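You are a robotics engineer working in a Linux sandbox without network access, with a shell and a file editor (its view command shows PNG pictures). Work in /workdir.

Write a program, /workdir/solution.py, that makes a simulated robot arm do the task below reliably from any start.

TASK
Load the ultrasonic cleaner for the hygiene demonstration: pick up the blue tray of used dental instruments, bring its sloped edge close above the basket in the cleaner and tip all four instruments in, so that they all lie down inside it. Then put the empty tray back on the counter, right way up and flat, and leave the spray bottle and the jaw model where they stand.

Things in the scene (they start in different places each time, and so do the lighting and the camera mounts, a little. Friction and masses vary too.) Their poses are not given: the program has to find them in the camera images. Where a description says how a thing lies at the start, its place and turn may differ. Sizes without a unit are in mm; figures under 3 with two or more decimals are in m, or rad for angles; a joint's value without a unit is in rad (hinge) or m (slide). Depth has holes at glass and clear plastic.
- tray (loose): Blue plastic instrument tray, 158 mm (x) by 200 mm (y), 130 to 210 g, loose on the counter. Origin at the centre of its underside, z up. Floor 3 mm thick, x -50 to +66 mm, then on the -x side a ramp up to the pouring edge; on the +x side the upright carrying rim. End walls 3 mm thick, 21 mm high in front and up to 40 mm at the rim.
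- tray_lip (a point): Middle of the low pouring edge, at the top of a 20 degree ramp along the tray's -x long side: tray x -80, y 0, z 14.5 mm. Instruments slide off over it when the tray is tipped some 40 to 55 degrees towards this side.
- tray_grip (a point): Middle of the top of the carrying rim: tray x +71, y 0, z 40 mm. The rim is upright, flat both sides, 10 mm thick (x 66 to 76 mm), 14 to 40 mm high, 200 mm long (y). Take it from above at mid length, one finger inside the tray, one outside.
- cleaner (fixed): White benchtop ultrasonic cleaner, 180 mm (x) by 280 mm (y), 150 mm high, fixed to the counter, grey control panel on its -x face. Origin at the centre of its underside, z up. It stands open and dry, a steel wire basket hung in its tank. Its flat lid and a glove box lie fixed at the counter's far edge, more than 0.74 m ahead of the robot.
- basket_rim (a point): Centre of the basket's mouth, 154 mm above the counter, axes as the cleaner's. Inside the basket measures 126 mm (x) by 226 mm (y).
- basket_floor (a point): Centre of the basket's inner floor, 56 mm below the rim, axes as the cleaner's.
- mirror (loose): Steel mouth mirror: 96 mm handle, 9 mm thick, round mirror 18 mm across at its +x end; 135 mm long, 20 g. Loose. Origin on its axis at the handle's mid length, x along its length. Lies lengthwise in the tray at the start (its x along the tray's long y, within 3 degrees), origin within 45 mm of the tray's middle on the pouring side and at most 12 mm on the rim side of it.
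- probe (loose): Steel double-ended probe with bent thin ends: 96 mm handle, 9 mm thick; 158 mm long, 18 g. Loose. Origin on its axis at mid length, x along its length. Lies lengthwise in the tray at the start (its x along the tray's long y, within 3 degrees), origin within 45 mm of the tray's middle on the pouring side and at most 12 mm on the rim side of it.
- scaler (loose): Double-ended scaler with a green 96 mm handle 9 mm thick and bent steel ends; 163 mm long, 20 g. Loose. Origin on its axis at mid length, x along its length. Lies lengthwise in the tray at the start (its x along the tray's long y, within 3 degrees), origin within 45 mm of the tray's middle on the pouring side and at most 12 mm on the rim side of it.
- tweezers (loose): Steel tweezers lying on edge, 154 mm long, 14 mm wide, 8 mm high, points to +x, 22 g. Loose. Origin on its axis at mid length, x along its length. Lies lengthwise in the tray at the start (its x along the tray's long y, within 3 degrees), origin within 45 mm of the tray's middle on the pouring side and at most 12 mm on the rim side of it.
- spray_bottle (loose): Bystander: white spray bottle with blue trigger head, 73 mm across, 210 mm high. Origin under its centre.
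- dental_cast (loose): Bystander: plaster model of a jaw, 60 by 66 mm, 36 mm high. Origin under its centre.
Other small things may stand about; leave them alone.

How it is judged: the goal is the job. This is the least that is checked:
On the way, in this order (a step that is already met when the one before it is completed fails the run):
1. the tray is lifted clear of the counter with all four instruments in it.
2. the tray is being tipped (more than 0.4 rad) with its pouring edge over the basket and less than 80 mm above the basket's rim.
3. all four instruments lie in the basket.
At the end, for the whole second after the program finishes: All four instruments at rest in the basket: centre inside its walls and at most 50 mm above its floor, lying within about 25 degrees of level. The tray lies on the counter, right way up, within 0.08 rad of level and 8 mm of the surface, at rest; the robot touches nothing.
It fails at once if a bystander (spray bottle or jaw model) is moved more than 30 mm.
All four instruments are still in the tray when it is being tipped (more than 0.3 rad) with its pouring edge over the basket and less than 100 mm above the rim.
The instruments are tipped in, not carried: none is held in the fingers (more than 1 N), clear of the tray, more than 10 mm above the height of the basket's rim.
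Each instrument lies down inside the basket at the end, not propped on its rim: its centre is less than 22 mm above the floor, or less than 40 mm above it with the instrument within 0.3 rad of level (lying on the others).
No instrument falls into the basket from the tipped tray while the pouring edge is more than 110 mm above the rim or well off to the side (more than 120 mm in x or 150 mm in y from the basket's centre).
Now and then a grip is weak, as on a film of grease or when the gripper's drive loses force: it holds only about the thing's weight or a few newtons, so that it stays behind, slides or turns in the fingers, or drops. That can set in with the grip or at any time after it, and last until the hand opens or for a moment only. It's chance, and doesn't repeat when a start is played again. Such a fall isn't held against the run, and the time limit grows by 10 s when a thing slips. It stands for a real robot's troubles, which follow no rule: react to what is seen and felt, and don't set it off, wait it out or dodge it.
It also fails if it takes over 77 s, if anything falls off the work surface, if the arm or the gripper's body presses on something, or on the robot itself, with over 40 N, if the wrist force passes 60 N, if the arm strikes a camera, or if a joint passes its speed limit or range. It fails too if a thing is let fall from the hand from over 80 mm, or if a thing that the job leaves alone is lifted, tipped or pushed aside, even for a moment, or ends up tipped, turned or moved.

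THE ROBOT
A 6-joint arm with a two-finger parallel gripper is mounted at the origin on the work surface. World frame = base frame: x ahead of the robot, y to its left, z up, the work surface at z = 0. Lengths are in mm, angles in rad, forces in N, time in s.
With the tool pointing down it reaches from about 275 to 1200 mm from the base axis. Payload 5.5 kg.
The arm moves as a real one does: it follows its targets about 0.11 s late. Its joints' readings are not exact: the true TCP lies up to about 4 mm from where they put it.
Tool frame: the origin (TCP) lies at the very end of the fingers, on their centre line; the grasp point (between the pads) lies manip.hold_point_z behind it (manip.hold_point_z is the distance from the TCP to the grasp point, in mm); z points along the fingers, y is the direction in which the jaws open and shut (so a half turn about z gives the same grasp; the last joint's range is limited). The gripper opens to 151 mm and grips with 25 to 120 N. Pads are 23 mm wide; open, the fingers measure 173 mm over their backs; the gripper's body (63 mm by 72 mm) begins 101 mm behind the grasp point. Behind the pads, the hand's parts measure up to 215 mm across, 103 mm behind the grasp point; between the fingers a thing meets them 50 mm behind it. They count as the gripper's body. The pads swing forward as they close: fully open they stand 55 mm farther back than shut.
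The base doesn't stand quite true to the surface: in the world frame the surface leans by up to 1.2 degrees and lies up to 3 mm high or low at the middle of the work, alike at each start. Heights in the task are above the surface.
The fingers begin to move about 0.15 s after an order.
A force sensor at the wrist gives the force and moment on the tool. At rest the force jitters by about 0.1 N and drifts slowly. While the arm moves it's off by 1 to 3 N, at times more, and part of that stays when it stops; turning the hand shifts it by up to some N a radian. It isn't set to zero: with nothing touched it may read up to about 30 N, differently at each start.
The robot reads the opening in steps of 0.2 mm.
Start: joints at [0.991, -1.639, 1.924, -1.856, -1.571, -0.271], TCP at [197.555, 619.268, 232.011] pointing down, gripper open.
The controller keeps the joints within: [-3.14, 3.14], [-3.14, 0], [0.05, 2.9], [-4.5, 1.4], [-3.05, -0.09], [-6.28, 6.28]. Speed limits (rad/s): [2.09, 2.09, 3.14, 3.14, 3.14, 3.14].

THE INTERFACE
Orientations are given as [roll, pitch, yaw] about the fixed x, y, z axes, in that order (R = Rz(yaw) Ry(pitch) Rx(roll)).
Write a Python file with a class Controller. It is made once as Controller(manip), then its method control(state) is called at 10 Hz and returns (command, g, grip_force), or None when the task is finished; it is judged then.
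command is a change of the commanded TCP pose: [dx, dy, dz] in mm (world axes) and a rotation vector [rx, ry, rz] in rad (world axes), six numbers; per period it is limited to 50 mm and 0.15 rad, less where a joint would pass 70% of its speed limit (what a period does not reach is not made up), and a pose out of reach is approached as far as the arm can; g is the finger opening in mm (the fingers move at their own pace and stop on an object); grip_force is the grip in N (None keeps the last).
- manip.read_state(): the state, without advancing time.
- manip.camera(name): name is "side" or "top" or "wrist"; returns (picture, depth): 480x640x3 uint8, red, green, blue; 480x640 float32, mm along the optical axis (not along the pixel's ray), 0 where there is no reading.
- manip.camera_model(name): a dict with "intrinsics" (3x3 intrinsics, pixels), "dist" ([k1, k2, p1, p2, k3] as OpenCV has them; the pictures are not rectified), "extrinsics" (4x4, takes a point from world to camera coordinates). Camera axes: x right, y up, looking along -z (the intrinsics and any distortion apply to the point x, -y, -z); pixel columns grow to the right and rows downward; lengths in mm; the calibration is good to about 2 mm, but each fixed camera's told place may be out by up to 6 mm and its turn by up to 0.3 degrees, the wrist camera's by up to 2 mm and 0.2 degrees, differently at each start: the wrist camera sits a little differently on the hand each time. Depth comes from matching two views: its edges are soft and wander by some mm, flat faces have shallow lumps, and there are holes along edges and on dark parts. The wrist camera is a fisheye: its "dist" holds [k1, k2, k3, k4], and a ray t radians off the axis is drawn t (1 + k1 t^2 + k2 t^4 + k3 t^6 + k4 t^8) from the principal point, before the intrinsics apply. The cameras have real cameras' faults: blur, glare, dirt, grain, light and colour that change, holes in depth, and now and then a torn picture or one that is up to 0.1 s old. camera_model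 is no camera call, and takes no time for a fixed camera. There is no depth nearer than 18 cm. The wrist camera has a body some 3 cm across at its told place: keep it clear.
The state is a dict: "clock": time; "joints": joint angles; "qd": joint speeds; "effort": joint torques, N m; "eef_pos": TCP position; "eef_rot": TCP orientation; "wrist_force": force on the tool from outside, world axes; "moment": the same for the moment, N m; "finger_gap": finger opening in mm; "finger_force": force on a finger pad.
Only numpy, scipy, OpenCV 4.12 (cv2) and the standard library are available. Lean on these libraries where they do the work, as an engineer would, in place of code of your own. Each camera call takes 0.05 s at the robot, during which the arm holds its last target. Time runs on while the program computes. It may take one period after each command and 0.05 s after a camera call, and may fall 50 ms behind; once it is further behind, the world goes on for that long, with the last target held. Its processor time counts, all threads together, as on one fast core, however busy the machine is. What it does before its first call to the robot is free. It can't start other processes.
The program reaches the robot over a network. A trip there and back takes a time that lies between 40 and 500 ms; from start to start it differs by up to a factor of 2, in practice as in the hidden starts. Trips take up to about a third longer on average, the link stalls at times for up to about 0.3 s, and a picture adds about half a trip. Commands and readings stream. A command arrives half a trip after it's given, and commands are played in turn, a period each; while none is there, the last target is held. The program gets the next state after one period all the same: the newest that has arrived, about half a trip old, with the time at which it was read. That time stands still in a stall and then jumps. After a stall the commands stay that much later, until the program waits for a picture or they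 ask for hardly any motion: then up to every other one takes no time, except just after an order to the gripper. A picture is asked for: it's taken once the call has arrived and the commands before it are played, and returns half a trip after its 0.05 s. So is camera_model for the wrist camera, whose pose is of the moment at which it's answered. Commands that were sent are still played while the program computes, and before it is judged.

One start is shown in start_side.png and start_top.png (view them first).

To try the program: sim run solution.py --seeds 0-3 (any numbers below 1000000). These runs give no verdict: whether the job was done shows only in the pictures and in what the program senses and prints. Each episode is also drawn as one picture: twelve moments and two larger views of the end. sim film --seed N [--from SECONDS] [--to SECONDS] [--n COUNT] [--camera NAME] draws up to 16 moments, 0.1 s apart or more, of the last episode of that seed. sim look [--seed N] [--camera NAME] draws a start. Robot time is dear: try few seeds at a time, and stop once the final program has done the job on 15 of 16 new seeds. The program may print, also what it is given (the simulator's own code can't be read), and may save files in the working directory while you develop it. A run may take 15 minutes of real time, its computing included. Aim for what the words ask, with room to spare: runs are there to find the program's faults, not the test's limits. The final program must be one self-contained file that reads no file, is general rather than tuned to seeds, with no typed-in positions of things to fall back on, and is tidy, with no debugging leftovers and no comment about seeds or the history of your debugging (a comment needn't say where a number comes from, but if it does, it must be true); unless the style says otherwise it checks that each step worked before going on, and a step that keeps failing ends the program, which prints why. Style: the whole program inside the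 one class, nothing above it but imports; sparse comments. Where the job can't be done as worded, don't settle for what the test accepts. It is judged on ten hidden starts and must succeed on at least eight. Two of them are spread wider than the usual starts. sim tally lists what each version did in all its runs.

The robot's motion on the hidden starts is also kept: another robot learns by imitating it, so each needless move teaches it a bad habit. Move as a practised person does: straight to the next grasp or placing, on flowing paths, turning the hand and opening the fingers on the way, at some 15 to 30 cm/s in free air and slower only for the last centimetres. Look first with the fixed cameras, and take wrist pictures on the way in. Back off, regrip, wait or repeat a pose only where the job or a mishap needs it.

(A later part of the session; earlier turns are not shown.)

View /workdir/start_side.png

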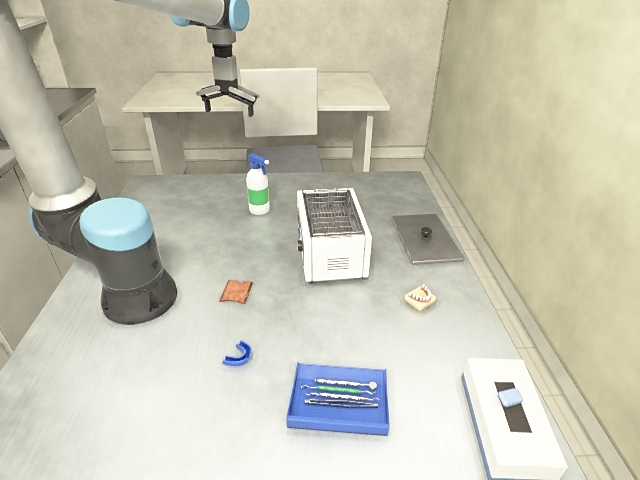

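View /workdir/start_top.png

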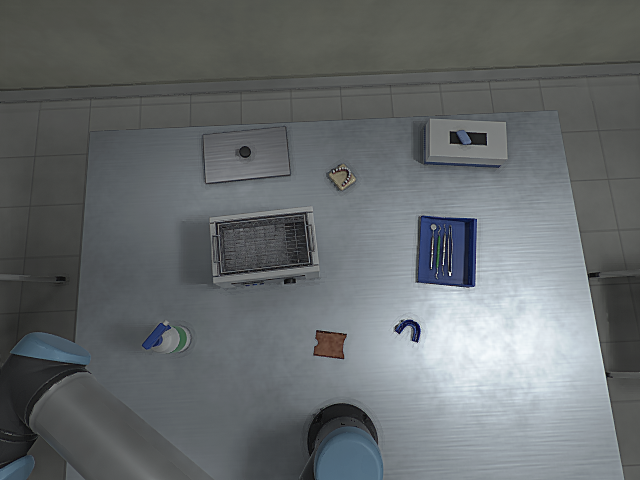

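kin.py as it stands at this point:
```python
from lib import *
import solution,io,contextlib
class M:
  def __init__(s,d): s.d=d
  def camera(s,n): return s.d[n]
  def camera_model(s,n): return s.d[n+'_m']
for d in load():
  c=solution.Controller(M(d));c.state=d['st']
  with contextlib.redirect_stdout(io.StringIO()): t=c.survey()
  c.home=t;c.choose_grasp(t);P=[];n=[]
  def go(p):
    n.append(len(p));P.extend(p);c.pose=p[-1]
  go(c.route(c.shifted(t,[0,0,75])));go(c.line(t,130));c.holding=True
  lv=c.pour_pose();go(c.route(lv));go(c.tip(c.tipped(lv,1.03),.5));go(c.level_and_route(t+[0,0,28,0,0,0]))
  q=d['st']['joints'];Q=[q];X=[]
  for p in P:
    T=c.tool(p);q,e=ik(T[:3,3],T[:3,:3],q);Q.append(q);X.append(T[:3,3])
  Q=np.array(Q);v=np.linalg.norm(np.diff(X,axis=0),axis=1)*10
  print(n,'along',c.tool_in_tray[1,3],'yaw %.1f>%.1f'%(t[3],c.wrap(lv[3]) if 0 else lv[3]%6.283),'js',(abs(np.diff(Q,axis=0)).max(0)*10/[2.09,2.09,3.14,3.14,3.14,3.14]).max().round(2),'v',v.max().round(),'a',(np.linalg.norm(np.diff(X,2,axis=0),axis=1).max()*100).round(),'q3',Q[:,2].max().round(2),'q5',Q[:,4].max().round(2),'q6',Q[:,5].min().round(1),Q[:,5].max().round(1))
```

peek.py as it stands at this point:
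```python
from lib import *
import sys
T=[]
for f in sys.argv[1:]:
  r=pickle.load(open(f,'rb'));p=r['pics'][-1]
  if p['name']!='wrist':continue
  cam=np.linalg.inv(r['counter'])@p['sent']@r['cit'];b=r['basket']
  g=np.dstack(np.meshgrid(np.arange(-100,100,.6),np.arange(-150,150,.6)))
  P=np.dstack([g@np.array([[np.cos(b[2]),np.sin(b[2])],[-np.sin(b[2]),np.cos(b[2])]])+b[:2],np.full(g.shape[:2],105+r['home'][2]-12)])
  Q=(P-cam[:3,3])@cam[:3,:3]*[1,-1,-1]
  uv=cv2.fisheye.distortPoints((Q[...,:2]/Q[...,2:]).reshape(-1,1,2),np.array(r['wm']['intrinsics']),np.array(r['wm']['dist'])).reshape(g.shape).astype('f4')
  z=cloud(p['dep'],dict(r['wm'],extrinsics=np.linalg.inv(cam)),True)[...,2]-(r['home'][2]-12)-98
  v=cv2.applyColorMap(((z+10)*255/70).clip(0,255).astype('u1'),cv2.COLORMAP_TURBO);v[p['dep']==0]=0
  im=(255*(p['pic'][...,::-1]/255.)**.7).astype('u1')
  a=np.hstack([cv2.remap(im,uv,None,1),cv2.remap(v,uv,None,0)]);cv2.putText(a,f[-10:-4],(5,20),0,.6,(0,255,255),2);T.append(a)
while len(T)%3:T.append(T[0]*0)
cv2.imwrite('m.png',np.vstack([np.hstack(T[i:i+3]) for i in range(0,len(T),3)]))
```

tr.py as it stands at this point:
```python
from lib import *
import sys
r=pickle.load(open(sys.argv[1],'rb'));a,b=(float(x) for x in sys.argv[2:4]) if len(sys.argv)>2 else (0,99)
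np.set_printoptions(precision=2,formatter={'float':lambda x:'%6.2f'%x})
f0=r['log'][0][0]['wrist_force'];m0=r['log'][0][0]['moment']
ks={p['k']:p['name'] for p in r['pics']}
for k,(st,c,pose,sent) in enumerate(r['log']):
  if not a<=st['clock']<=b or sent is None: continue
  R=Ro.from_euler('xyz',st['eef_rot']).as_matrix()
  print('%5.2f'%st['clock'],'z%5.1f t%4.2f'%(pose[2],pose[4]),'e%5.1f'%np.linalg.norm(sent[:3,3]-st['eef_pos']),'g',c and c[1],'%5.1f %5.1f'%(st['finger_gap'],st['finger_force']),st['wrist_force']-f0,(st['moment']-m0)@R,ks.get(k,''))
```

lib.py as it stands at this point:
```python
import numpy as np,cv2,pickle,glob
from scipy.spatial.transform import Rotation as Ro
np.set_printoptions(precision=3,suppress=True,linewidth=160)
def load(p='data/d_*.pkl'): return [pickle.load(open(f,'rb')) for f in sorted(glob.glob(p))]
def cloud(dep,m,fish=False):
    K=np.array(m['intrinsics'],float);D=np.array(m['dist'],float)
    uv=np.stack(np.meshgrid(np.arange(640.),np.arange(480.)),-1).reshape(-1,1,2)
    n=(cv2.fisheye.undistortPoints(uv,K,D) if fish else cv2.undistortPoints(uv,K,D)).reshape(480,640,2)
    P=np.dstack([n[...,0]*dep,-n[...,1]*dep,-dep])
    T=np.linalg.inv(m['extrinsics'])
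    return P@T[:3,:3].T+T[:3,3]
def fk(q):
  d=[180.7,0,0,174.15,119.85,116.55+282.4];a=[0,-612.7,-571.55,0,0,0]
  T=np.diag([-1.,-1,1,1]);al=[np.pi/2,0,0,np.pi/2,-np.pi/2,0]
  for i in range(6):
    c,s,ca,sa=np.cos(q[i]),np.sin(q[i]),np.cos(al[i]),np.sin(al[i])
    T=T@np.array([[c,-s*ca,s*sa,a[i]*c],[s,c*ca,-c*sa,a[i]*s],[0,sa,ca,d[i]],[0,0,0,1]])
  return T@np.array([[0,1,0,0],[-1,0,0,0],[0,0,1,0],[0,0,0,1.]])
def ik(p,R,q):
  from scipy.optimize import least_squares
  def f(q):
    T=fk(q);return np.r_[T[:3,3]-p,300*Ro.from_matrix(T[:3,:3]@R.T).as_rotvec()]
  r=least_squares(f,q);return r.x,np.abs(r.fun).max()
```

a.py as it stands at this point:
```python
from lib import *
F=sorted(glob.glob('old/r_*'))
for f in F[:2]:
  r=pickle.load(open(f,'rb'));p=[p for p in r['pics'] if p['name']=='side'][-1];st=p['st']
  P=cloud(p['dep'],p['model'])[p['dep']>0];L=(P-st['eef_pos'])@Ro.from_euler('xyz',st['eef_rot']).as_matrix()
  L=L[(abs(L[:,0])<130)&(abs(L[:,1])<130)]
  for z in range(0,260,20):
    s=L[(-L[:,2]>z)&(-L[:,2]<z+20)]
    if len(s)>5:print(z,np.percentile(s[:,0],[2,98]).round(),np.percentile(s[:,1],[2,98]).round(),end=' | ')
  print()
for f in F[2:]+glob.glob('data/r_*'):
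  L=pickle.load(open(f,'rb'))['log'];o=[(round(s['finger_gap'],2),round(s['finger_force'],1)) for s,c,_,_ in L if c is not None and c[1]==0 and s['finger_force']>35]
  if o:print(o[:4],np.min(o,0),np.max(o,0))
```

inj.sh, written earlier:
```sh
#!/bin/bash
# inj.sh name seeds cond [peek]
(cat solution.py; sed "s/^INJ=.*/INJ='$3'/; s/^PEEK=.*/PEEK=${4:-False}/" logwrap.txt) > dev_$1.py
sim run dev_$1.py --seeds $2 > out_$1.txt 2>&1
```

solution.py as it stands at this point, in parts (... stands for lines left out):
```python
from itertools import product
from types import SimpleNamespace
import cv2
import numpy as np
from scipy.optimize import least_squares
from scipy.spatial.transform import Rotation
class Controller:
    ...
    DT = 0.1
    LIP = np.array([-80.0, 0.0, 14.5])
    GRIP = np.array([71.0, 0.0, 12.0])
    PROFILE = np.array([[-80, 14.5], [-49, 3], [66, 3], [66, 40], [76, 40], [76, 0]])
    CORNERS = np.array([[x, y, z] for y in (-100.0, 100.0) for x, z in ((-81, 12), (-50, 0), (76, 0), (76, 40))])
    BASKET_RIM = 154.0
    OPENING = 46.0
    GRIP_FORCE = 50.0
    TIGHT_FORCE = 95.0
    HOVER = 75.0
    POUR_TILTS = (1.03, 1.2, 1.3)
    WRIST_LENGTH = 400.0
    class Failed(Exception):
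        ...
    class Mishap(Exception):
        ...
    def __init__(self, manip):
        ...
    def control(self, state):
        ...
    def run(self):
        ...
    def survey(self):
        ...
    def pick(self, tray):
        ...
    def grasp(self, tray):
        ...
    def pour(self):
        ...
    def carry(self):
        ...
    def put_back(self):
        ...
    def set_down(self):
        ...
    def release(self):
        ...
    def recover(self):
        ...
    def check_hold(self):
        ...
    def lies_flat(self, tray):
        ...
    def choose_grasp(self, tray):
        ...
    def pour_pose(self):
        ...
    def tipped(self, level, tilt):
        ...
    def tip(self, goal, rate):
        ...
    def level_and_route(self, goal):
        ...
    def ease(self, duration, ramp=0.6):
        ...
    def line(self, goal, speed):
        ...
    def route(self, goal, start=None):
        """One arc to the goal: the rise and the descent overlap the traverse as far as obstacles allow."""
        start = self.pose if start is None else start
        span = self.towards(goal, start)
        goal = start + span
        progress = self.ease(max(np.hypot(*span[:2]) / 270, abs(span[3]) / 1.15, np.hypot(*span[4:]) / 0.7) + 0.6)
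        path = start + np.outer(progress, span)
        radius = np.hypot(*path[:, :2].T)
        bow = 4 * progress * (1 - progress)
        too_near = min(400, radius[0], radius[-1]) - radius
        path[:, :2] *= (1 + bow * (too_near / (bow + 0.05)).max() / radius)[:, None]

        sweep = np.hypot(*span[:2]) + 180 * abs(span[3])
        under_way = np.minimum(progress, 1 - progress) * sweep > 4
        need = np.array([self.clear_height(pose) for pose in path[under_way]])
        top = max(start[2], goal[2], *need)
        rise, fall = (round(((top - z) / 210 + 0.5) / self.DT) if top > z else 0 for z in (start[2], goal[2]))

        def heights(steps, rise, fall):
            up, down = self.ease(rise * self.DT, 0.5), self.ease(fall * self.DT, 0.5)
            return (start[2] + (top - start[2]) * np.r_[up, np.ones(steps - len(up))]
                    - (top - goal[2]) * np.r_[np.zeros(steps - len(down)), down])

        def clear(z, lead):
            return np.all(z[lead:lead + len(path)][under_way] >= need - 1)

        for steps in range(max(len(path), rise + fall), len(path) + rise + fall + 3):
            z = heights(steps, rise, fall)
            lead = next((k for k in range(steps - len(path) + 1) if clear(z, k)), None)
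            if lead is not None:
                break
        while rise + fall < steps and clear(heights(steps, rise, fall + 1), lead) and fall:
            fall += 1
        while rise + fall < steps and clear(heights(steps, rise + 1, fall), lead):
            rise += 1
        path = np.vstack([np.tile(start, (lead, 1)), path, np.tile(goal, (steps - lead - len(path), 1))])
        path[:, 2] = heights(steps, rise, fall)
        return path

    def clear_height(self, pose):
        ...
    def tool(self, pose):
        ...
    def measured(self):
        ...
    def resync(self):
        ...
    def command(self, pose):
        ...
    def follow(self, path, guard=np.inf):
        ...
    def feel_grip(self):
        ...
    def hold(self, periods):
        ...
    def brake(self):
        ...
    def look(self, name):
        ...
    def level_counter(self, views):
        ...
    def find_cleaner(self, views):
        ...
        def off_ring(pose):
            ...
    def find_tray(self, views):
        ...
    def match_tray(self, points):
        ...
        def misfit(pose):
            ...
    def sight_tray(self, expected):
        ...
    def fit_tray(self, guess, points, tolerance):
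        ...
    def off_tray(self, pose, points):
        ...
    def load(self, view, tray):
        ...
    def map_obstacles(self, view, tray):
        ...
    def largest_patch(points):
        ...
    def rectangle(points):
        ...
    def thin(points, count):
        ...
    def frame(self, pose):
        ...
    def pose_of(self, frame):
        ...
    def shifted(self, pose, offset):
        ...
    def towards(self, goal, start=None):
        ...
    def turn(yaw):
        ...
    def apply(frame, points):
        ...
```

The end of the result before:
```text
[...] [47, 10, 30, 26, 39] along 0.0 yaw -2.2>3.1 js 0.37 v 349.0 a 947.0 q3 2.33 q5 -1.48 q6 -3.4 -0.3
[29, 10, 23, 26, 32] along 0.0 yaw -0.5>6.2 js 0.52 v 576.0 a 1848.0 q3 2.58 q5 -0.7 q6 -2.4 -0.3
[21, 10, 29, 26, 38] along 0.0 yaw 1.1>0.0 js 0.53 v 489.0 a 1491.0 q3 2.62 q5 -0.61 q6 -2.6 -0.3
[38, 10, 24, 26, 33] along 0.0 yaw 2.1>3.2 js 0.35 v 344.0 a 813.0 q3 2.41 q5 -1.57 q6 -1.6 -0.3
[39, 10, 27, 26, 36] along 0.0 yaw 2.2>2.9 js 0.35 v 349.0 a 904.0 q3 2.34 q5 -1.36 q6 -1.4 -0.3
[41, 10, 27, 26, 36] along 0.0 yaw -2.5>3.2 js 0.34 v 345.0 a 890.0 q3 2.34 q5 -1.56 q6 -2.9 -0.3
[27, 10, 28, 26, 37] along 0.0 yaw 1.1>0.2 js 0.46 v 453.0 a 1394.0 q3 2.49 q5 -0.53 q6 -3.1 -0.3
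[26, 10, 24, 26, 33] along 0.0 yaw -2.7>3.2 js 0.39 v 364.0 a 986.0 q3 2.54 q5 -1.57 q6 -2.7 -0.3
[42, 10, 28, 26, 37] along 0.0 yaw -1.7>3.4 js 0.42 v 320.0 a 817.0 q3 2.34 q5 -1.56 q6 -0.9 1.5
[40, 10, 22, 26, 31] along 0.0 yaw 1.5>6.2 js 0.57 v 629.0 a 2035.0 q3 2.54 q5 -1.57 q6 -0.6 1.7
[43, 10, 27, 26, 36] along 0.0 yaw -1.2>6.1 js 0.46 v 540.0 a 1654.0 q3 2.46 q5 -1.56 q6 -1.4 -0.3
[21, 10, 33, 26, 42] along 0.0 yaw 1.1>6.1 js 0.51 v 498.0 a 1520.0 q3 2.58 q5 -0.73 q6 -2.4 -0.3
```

```bash
cd /workdir; sed -i 's|(too_near / (bow + 0.05)).max() / radius|(too_near / (bow + 0.05)).max(initial=0) / radius|' solution.py; python3 kin.py | awk '{print $11,$12,$13,$14,$15,$16}' | paste - - - -; mv data/r_* old/; ./inj.sh n 104-115 False True; grep -v "sight\|cleaner \[\|tray \[\|drawn\|printed" out_n.txt | sed 's/.*of its limit)//' | cut -c1-150; python3 peek.py data/r_*
```

View /workdir/m.png

```text
0.42 v 344.0 a 845.0 q3	0.39 v 335.0 a 873.0 q3	0.41 v 334.0 a 936.0 q3	0.4 v 339.0 a 923.0 q3
0.42 v 318.0 a 852.0 q3	0.32 v 315.0 a 887.0 q3	0.42 v 347.0 a 929.0 q3	0.33 v 314.0 a 799.0 q3
0.47 v 334.0 a 846.0 q3	0.43 v 334.0 a 841.0 q3	0.4 v 339.0 a 879.0 q3	0.36 v 312.0 a 822.0 q3
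0.42 v 313.0 a 801.0 q3	0.4 v 341.0 a 928.0 q3	0.43 v 350.0 a 775.0 q3	0.38 v 332.0 a 789.0 q3
0.35 v 317.0 a 836.0 q3	0.33 v 353.0 a 905.0 q3	0.45 v 336.0 a 869.0 q3	0.35 v 344.0 a 813.0 q3
0.34 v 344.0 a 880.0 q3	0.34 v 345.0 a 890.0 q3	0.41 v 334.0 a 866.0 q3	0.39 v 364.0 a 936.0 q3
0.42 v 320.0 a 817.0 q3	0.48 v 352.0 a 903.0 q3	0.42 v 351.0 a 961.0 q3	0.43 v 333.0 a 808.0 q3
seed 104: ran (23.9 s, 0.05 s of it while the program computed)
: {'wrist_N': 12.8, 'joint_speed': 0.43}
    load 2592
    hold 9.8 [ 2.27   1.605 -0.647 -0.011 -0.007 -0.002] load 3332
    hold 12.6 [-0.318  0.512  0.732  0.023  0.002 -0.02 ] load 8
    hold 16.8 [-0.074 -0.069 -0.03  -0.005 -0.003 -0.001] load 0
    Done: the tray is empty and lies flat on the counter.
    end 19.0083
    /workdir/data/r_1799223797193413169.pkl
seed 105: ran (27.67 s, 0.11 s of it while the program computed)
: {'wrist_N': 12.12, 'joint_speed': 0.4}
    load 2960
    7.2 s: the tray is slipping
    hold 8.8 [ 1.17  -1.105 -4.711 -0.003 -0.019 -0.001] load 3672
    hold 13.9 [ 0.862 -0.411 -0.627 -0.005 -0.008 -0.   ] load 3472
    hold 16.9 [-0.063  0.301 -0.223  0.017  0.007 -0.015] load 24
    hold 20.8 [ 0.219  0.102  0.065 -0.011 -0.004 -0.   ] load 0
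    Done: the tray is empty and lies flat on the counter.
    end 23.3083
    /workdir/data/r_1799223797287020766.pkl
seed 106: ran (20.92 s, 0.06 s of it while the program computed)
: {'wrist_N': 12.58, 'joint_speed': 0.41}
    load 2880
    hold 7.4 [-1.304 -2.058 -0.253 -0.006 -0.008 -0.003] load 3388
    hold 10.4 [ 0.597 -0.118  0.866  0.004  0.004 -0.   ] load 8
    hold 14.1 [-0.067 -0.202  0.031  0.001 -0.004 -0.001] load 0
    Done: the tray is empty and lies flat on the counter.
    end 16.4833
    /workdir/data/r_1799223797247687877.pkl
seed 107: ran (23.41 s, 0.07 s of it while the program computed)
: {'wrist_N': 11.78, 'joint_speed': 0.38}
    load 2652
    hold 9.9 [ 2.221 -1.708 -0.691  0.014 -0.006  0.001] load 3560
    hold 12.7 [-0.935  1.693  0.962 -0.02   0.002  0.015] load 0
    hold 16.7 [ 1.263 -0.427 -0.078  0.009 -0.001 -0.002] load 0
    Done: the tray is empty and lies flat on the counter.
    end 18.8917
    /workdir/data/r_1799223797142846622.pkl
seed 108: ran (23.05 s, 0.05 s of it while the program computed)
: {'wrist_N': 10.12, 'joint_speed': 0.35}
    load 3092
    hold 9.4 [ 1.154 -2.665 -0.376  0.017 -0.006  0.004] load 3872
    hold 12.4 [-0.367  0.783  0.501 -0.015  0.004  0.012] load 0
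    hold 16.4 [-1.298  0.442 -0.13  -0.008 -0.002 -0.002] load 0
    Done: the tray is empty and lies flat on the counter.
    end 18.6833
    /workdir/data/r_1799223824153283692.pkl
seed 109: ran (20.18 s)
: {'wrist_N': 10.08, 'joint_speed': 0.32}
    load 2924
    hold 7.3 [ 0.089 -2.355 -0.534 -0.004 -0.006 -0.001] load 3952
    hold 10.2 [ 0.563 -0.171  0.854 -0.002  0.002  0.004] load 0
    hold 13.7 [ 0.694  0.705 -0.018 -0.001 -0.003  0.   ] load 40
    Done: the tray is empty and lies flat on the counter.
    end 16.1167
    /workdir/data/r_1799223825676604751.pkl
seed 110: ran (21.33 s)
: {'wrist_N': 11.24, 'joint_speed': 0.44}
    load 2432
    hold 7.4 [-0.925 -1.51  -0.463 -0.009 -0.007 -0.001] load 2992
    hold 10.3 [ 0.019 -0.702 -0.015  0.019  0.003 -0.015] load 0
    hold 14.1 [-0.261  0.331 -0.121 -0.001 -0.002 -0.001] load 4
    Done: the tray is empty and lies flat on the counter.
    end 16.675
    /workdir/data/r_1799223828502153762.pkl
seed 111: ran (20.96 s)
: {'wrist_N': 12.33, 'joint_speed': 0.35}
    load 2876
    hold 8.3 [ 0.912 -0.474 -0.36   0.002 -0.011  0.001] load 3592
    hold 11.2 [-0.073 -0.319 -0.13   0.005  0.008 -0.007] load 0
    hold 14.7 [-0.418  0.241  0.066  0.004 -0.002  0.001] load 84
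    Done: the tray is empty and lies flat on the counter.
    end 17.1167
    /workdir/data/r_1799223835853808001.pkl
seed 112: ran (21.84 s)
: {'wrist_N': 12.3, 'joint_speed': 0.34}
    load 2556
    hold 8.6 [ 2.3   -1.084 -0.755  0.011 -0.005  0.001] load 3884
    hold 11.4 [-0.283  0.641  0.65  -0.007  0.     0.004] load 0
    hold 15.3 [-0.737 -0.16  -0.092  0.    -0.002  0.   ] load 0
    Done: the tray is empty and lies flat on the counter.
    end 17.8
    /workdir/data/r_1799223851516278803.pkl
seed 113: ran (21.96 s, 0.07 s of it while the program computed)
: {'wrist_N': 13.06, 'joint_speed': 0.34}
    load 2800
    hold 9.0 [ 1.57  -1.928 -0.463  0.015 -0.007  0.001] load 3796
    hold 11.8 [-0.265  0.86   0.284 -0.015  0.006  0.01 ] load 0
    hold 15.6 [-0.896  0.658 -0.106 -0.004 -0.003 -0.001] load 0
    Done: the tray is empty and lies flat on the counter.
    end 18.05
    /workdir/data/r_1799223851632286706.pkl
seed 114: ran (20.41 s)
: {'wrist_N': 12.58, 'joint_speed': 0.37}
    load 3000
    hold 7.5 [ 1.474 -2.052 -0.106  0.006 -0.005  0.002] load 3832
    hold 10.3 [-0.435  0.458  0.565  0.01   0.001 -0.01 ] load 0
    hold 13.9 [ 0.315  0.325 -0.021  0.002 -0.001 -0.   ] load 0
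    Done: the tray is empty and lies flat on the counter.
    end 16.1667
    /workdir/data/r_1799223856324143622.pkl
seed 115: ran (20.75 s)
: {'wrist_N': 10.19, 'joint_speed': 0.4}
    load 2548
    hold 7.2 [-1.481 -2.52  -0.41  -0.004 -0.005 -0.003] load 3796
    hold 10.1 [0.334 1.204 0.749 0.003 0.004 0.002] load 4
    hold 13.9 [ 0.615 -0.076  0.124 -0.003 -0.003 -0.001] load 0
    Done: the tray is empty and lies flat on the counter.
    end 16.3167
    /workdir/data/r_1799223863579099331.pkl
12 run
```

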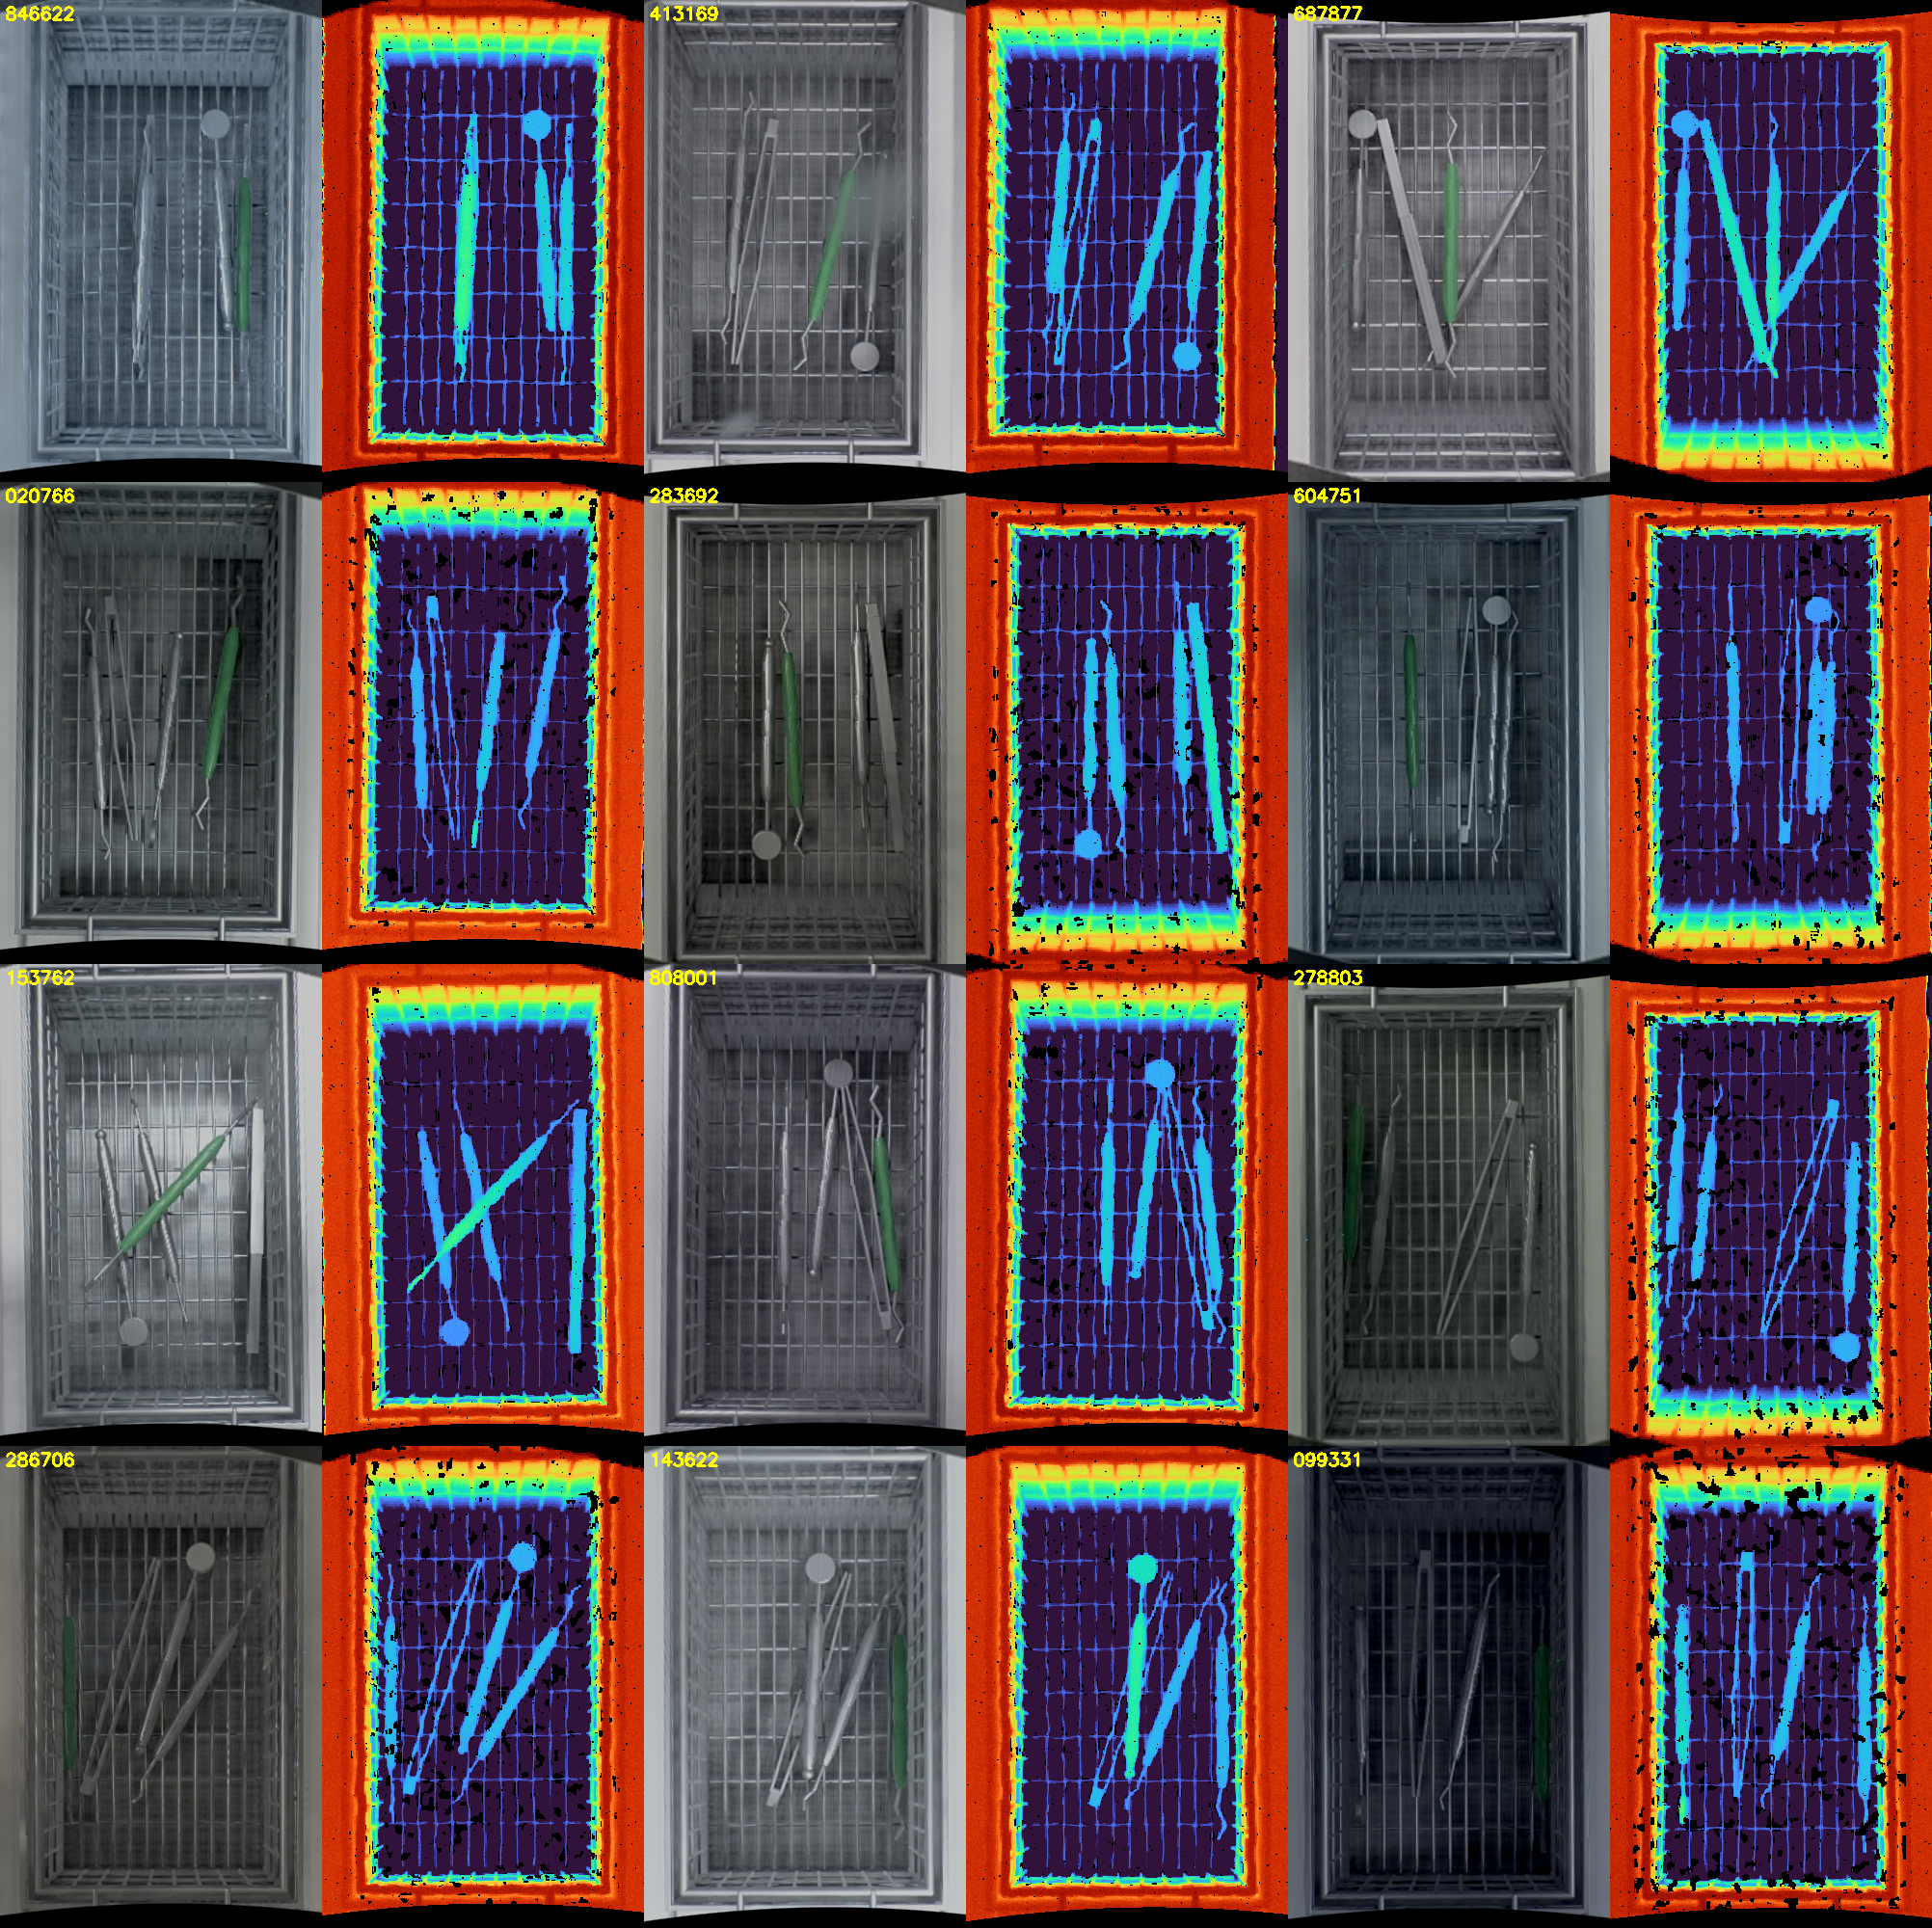

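```bash
cd /workdir; python3 tr.py data/r_*020766.pkl 6.5 12; cat > a.py <<'E'
from lib import *
import solution,io,contextlib
class M:
  def camera(s,n): return s.p['pic'],s.p['dep']
T=[]
for f in sorted(glob.glob('data/r_*')):
  r=pickle.load(open(f,'rb'));m=M();c=solution.Controller(m);c.counter=r['counter'];c.wrist_model=r['wm'];c.camera_in_tool=r['cit']
  W=[p for p in r['pics'] if p['name']=='wrist']
  for p in (W[1],W[-4],W[-3]):
    m.p=p;c.sent=p['sent']
    with contextlib.redirect_stdout(io.StringIO()): t,v=c.sight_tray(p['pose'])
    L=c.apply(np.linalg.inv(c.frame(t)),v.points);x,y,z=L.T;ab=z-np.interp(x,*c.PROFILE[:3].T);ins=(x>-78)&(x<40)&(abs(y)<90)
    ly=ins&(ab>2.5)&(ab<20)&(v.blue<.5*np.median(v.blue[ins]))
    im=np.zeros((100,80,3),'u1');im[(y[ins]/2+50).astype(int),(x[ins]/2+45).astype(int)]=(120,0,0);im[(y[ly]/2+50).astype(int),(x[ly]/2+45).astype(int)]=255
    T.append(cv2.resize(im,None,fx=2.5,fy=2.5,interpolation=0))
cv2.imwrite('m.png',np.vstack([np.hstack(T[i:i+9]) for i in range(0,36,9)]))
E
python3 a.py
```

View /workdir/m.png

```text
 6.58 z 68.1 t0.01 e 46.1 g 0.0   7.4  50.0 [ -2.12  -1.62  -3.65] [  0.06  -0.19   0.01] 
 6.68 z 83.5 t0.01 e 58.4 g 0.0   7.4  50.1 [ -1.48  -2.57  -1.87] [  0.11  -0.23   0.01] 
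 6.78 z 98.9 t0.01 e 71.0 g 0.0   7.4  50.1 [ -0.50   0.73  -1.44] [ -0.06   0.05   0.03] 
 6.88 z114.2 t0.01 e 79.0 g 0.0   7.4  50.1 [ -0.99  -1.32  -2.52] [  0.05  -0.13   0.02] 
 6.98 z129.6 t0.01 e 79.5 g 0.0   7.4  50.1 [  0.09  -0.85  -1.95] [ -0.04  -0.02   0.00] 
 7.08 z145.0 t0.01 e 80.0 g 0.0   7.2  46.1 [ -1.44  -0.70  -1.70] [ -0.07   0.04   0.01] 
 7.17 z155.0 t0.01 e 71.9 g 0.0   6.7  53.1 [ -0.96  -1.07  -1.93] [ -0.05   0.04   0.02] 
 7.28 z160.0 t0.01 e 48.4 g 0.0   4.8  86.9 [  0.42   0.68  -2.61] [ -0.20   0.33   0.04] 
 7.38 z161.5 t0.01 e 27.8 g 0.0   4.8  86.9 [  0.40   0.95  -2.09] [ -0.26   0.34   0.04] 
 7.47 z161.1 t0.01 e 10.4 g 0.0   4.8  86.9 [ -0.23   1.46  -1.14] [ -0.24   0.33   0.03] 
 7.58 z158.0 t0.01 e  3.1 g 0.0   4.8  86.9 [ -0.34   1.06  -1.81] [ -0.17   0.24   0.02] 
 7.68 z150.6 t0.01 e 17.4 g 0.0   4.8  86.9 [ -0.28   1.09  -2.08] [ -0.17   0.20   0.01] 
 7.78 z138.8 t0.01 e 36.0 g 0.0   4.8  86.9 [ -0.55   1.48  -1.90] [ -0.18   0.23   0.01] 
 7.88 z124.2 t0.01 e 54.6 g 0.0   4.8  86.9 [  0.45   2.38  -1.42] [ -0.23   0.36   0.02] 
 7.97 z109.3 t0.01 e 70.7 g 0.0   4.8  86.9 [  0.75   0.99  -1.34] [ -0.22   0.30   0.02] 
 8.07 z 94.4 t0.01 e 78.9 g 0.0   4.8  86.9 [  0.06   0.30  -1.39] [ -0.20   0.21   0.00] 
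 8.18 z 79.5 t0.01 e 78.9 g 0.0   4.8  86.9 [  0.06  -1.04  -2.50] [ -0.13   0.15   0.03] 
 8.28 z 65.0 t0.01 e 75.8 g 0.0   4.8  86.9 [ -1.53   0.19  -3.85] [ -0.09   0.07   0.03] 
 8.38 z 53.2 t0.01 e 65.9 g 0.0   4.8  86.9 [ -0.51  -1.11  -2.78] [ -0.01  -0.06   0.01] 
 8.48 z 45.7 t0.01 e 49.5 g 0.0   4.8  86.9 [ -0.86  -1.18  -4.60] [  0.05  -0.18   0.01] 
 8.58 z 42.7 t0.01 e 30.3 g 0.0   4.8  86.9 [ -1.63  -1.25  -2.94] [  0.08  -0.26   0.00] 
 8.68 z 42.3 t0.01 e 13.7 g 0.0   4.8  86.9 [ -1.84  -1.64  -3.24] [  0.07  -0.24  -0.01] 
 8.78 z 37.4 t-0.01 e  4.9 g 0.0   4.8  86.9 [ -1.22  -1.78  -2.62] [ -0.01  -0.12  -0.00] wrist
 9.01 z 35.7 t-0.01 e  1.7 g 0.0   4.8  86.9 [ -0.73   0.38  -2.36] [ -0.10   0.06   0.01] 
 9.10 z 31.8 t-0.01 e  5.4 g 0.0   4.8  86.9 [ -0.68   0.15  -2.01] [ -0.09   0.07  -0.01] 
 9.21 z 26.4 t-0.00 e  9.7 g 0.0   4.8  86.9 [ -0.88  -0.15  -1.80] [ -0.09   0.06   0.00] 
 9.30 z 21.1 t0.00 e 12.6 g 0.0   4.8  86.9 [ -1.23  -0.15  -1.78] [ -0.11   0.07  -0.00] 
 9.41 z 17.2 t0.01 e 11.6 g 0.0   4.8  86.9 [ -0.30   0.40  -2.22] [ -0.13   0.07   0.01] 
 9.50 z 15.5 t0.01 e  8.5 g 0.0   4.8  86.9 [ -0.38  -0.28  -2.62] [ -0.16   0.07   0.01] 
 9.61 z 15.3 t0.01 e  3.8 g 0.0   4.8  86.9 [ -0.92  -0.12  -3.10] [ -0.18   0.05   0.01] 
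 9.71 z 15.3 t0.01 e  1.0 g 0.0   4.8  86.9 [ -0.64   0.15  -2.66] [ -0.19   0.07   0.03] 
 9.81 z 15.3 t0.01 e  0.3 g 46.0   4.8  86.9 [ -0.61  -0.03  -2.46] [ -0.19   0.08   0.03] 
 9.91 z 15.3 t0.01 e  0.3 g 46.0   4.8  86.9 [ -0.66   0.03  -2.35] [ -0.19   0.06  -0.00] 
10.01 z 15.3 t0.01 e  0.3 g 46.0   4.8  86.9 [ -0.78   0.09  -2.49] [ -0.19   0.05  -0.00] 
10.10 z 15.3 t0.01 e  0.2 g 46.0  17.9   0.0 [ -0.56   0.01  -0.10] [ -0.01   0.04   0.01] 
10.21 z 19.6 t0.02 e  0.9 g 46.0  35.1   0.0 [ -0.81  -0.21   0.14] [ -0.01   0.07   0.01] 
10.31 z 17.2 t0.01 e  3.2 g 46.0  45.9   0.0 [ -0.66  -0.36   0.08] [ -0.05   0.08   0.02] 
10.41 z 14.7 t0.01 e  5.2 g 46.0  45.9   0.0 [ -0.67   0.20   0.17] [ -0.01   0.07   0.02] 
10.43 z 14.3 t0.01 e  5.4 g 0.0  45.9   0.0 [ -0.72   0.35   0.30] [ -0.01   0.07   0.02] 
10.61 z 14.3 t0.01 e  1.8 g 0.0  45.9   0.0 [ -0.93  -0.02  -0.03] [  0.07   0.04   0.01] 
10.70 z 14.3 t0.01 e  0.4 g 0.0  45.9   0.0 [ -1.18   0.29  -0.17] [  0.05   0.06   0.01] 
10.81 z 14.3 t0.01 e  0.1 g 0.0  31.8   0.0 [ -0.88  -0.19  -0.03] [  0.05   0.05   0.02] 
10.91 z 14.3 t0.01 e  0.0 g 0.0  15.8   0.0 [ -0.84  -0.07  -0.01] [  0.05   0.05   0.01] 
11.01 z 14.7 t0.01 e  0.5 g 0.0   7.4  50.6 [ -1.03   0.59   6.16] [  0.10   0.26   0.03] 
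11.10 z 17.8 t0.01 e  3.2 g 0.0   7.4  50.7 [ -1.04   0.79   6.49] [  0.11   0.35   0.02] 
11.12 z 25.5 t0.01 e 10.8 g 0.0   7.4  50.5 [ -0.61   0.29   5.00] [ -0.03   0.13   0.02] 
11.12 z 37.7 t0.01 e 23.5 g 0.0   7.4  50.5 [ -0.61   0.29   5.00] [ -0.03   0.13   0.02] 
11.41 z 52.7 t0.01 e 38.1 g 0.0   7.4  50.0 [ -1.00   0.16  -2.06] [ -0.10   0.05   0.01] 
11.51 z 68.1 t0.01 e 58.3 g 0.0   7.4  49.9 [ -0.87   0.13  -4.05] [ -0.10   0.08   0.00] 
11.60 z 83.5 t0.01 e 79.3 g 0.0   7.4  50.0 [ -0.57  -0.69  -3.29] [ -0.03  -0.04   0.02] 
11.70 z 98.9 t0.01 e 98.6 g 0.0   7.4  50.0 [ -1.08  -1.21  -3.04] [  0.04  -0.14   0.02] 
11.72 z114.2 t0.01 e125.9 g 0.0   7.4  50.0 [ -1.65  -0.68  -3.33] [ -0.01  -0.11   0.01] 
11.90 z129.6 t0.01 e123.1 g 0.0   7.4  50.0 [ -1.56  -1.57  -2.43] [  0.05  -0.20  -0.00] 
12.00 z145.0 t0.01 e127.7 g 0.0   7.4  50.0 [ -0.44   0.43  -3.96] [ -0.00  -0.10   0.01]
```

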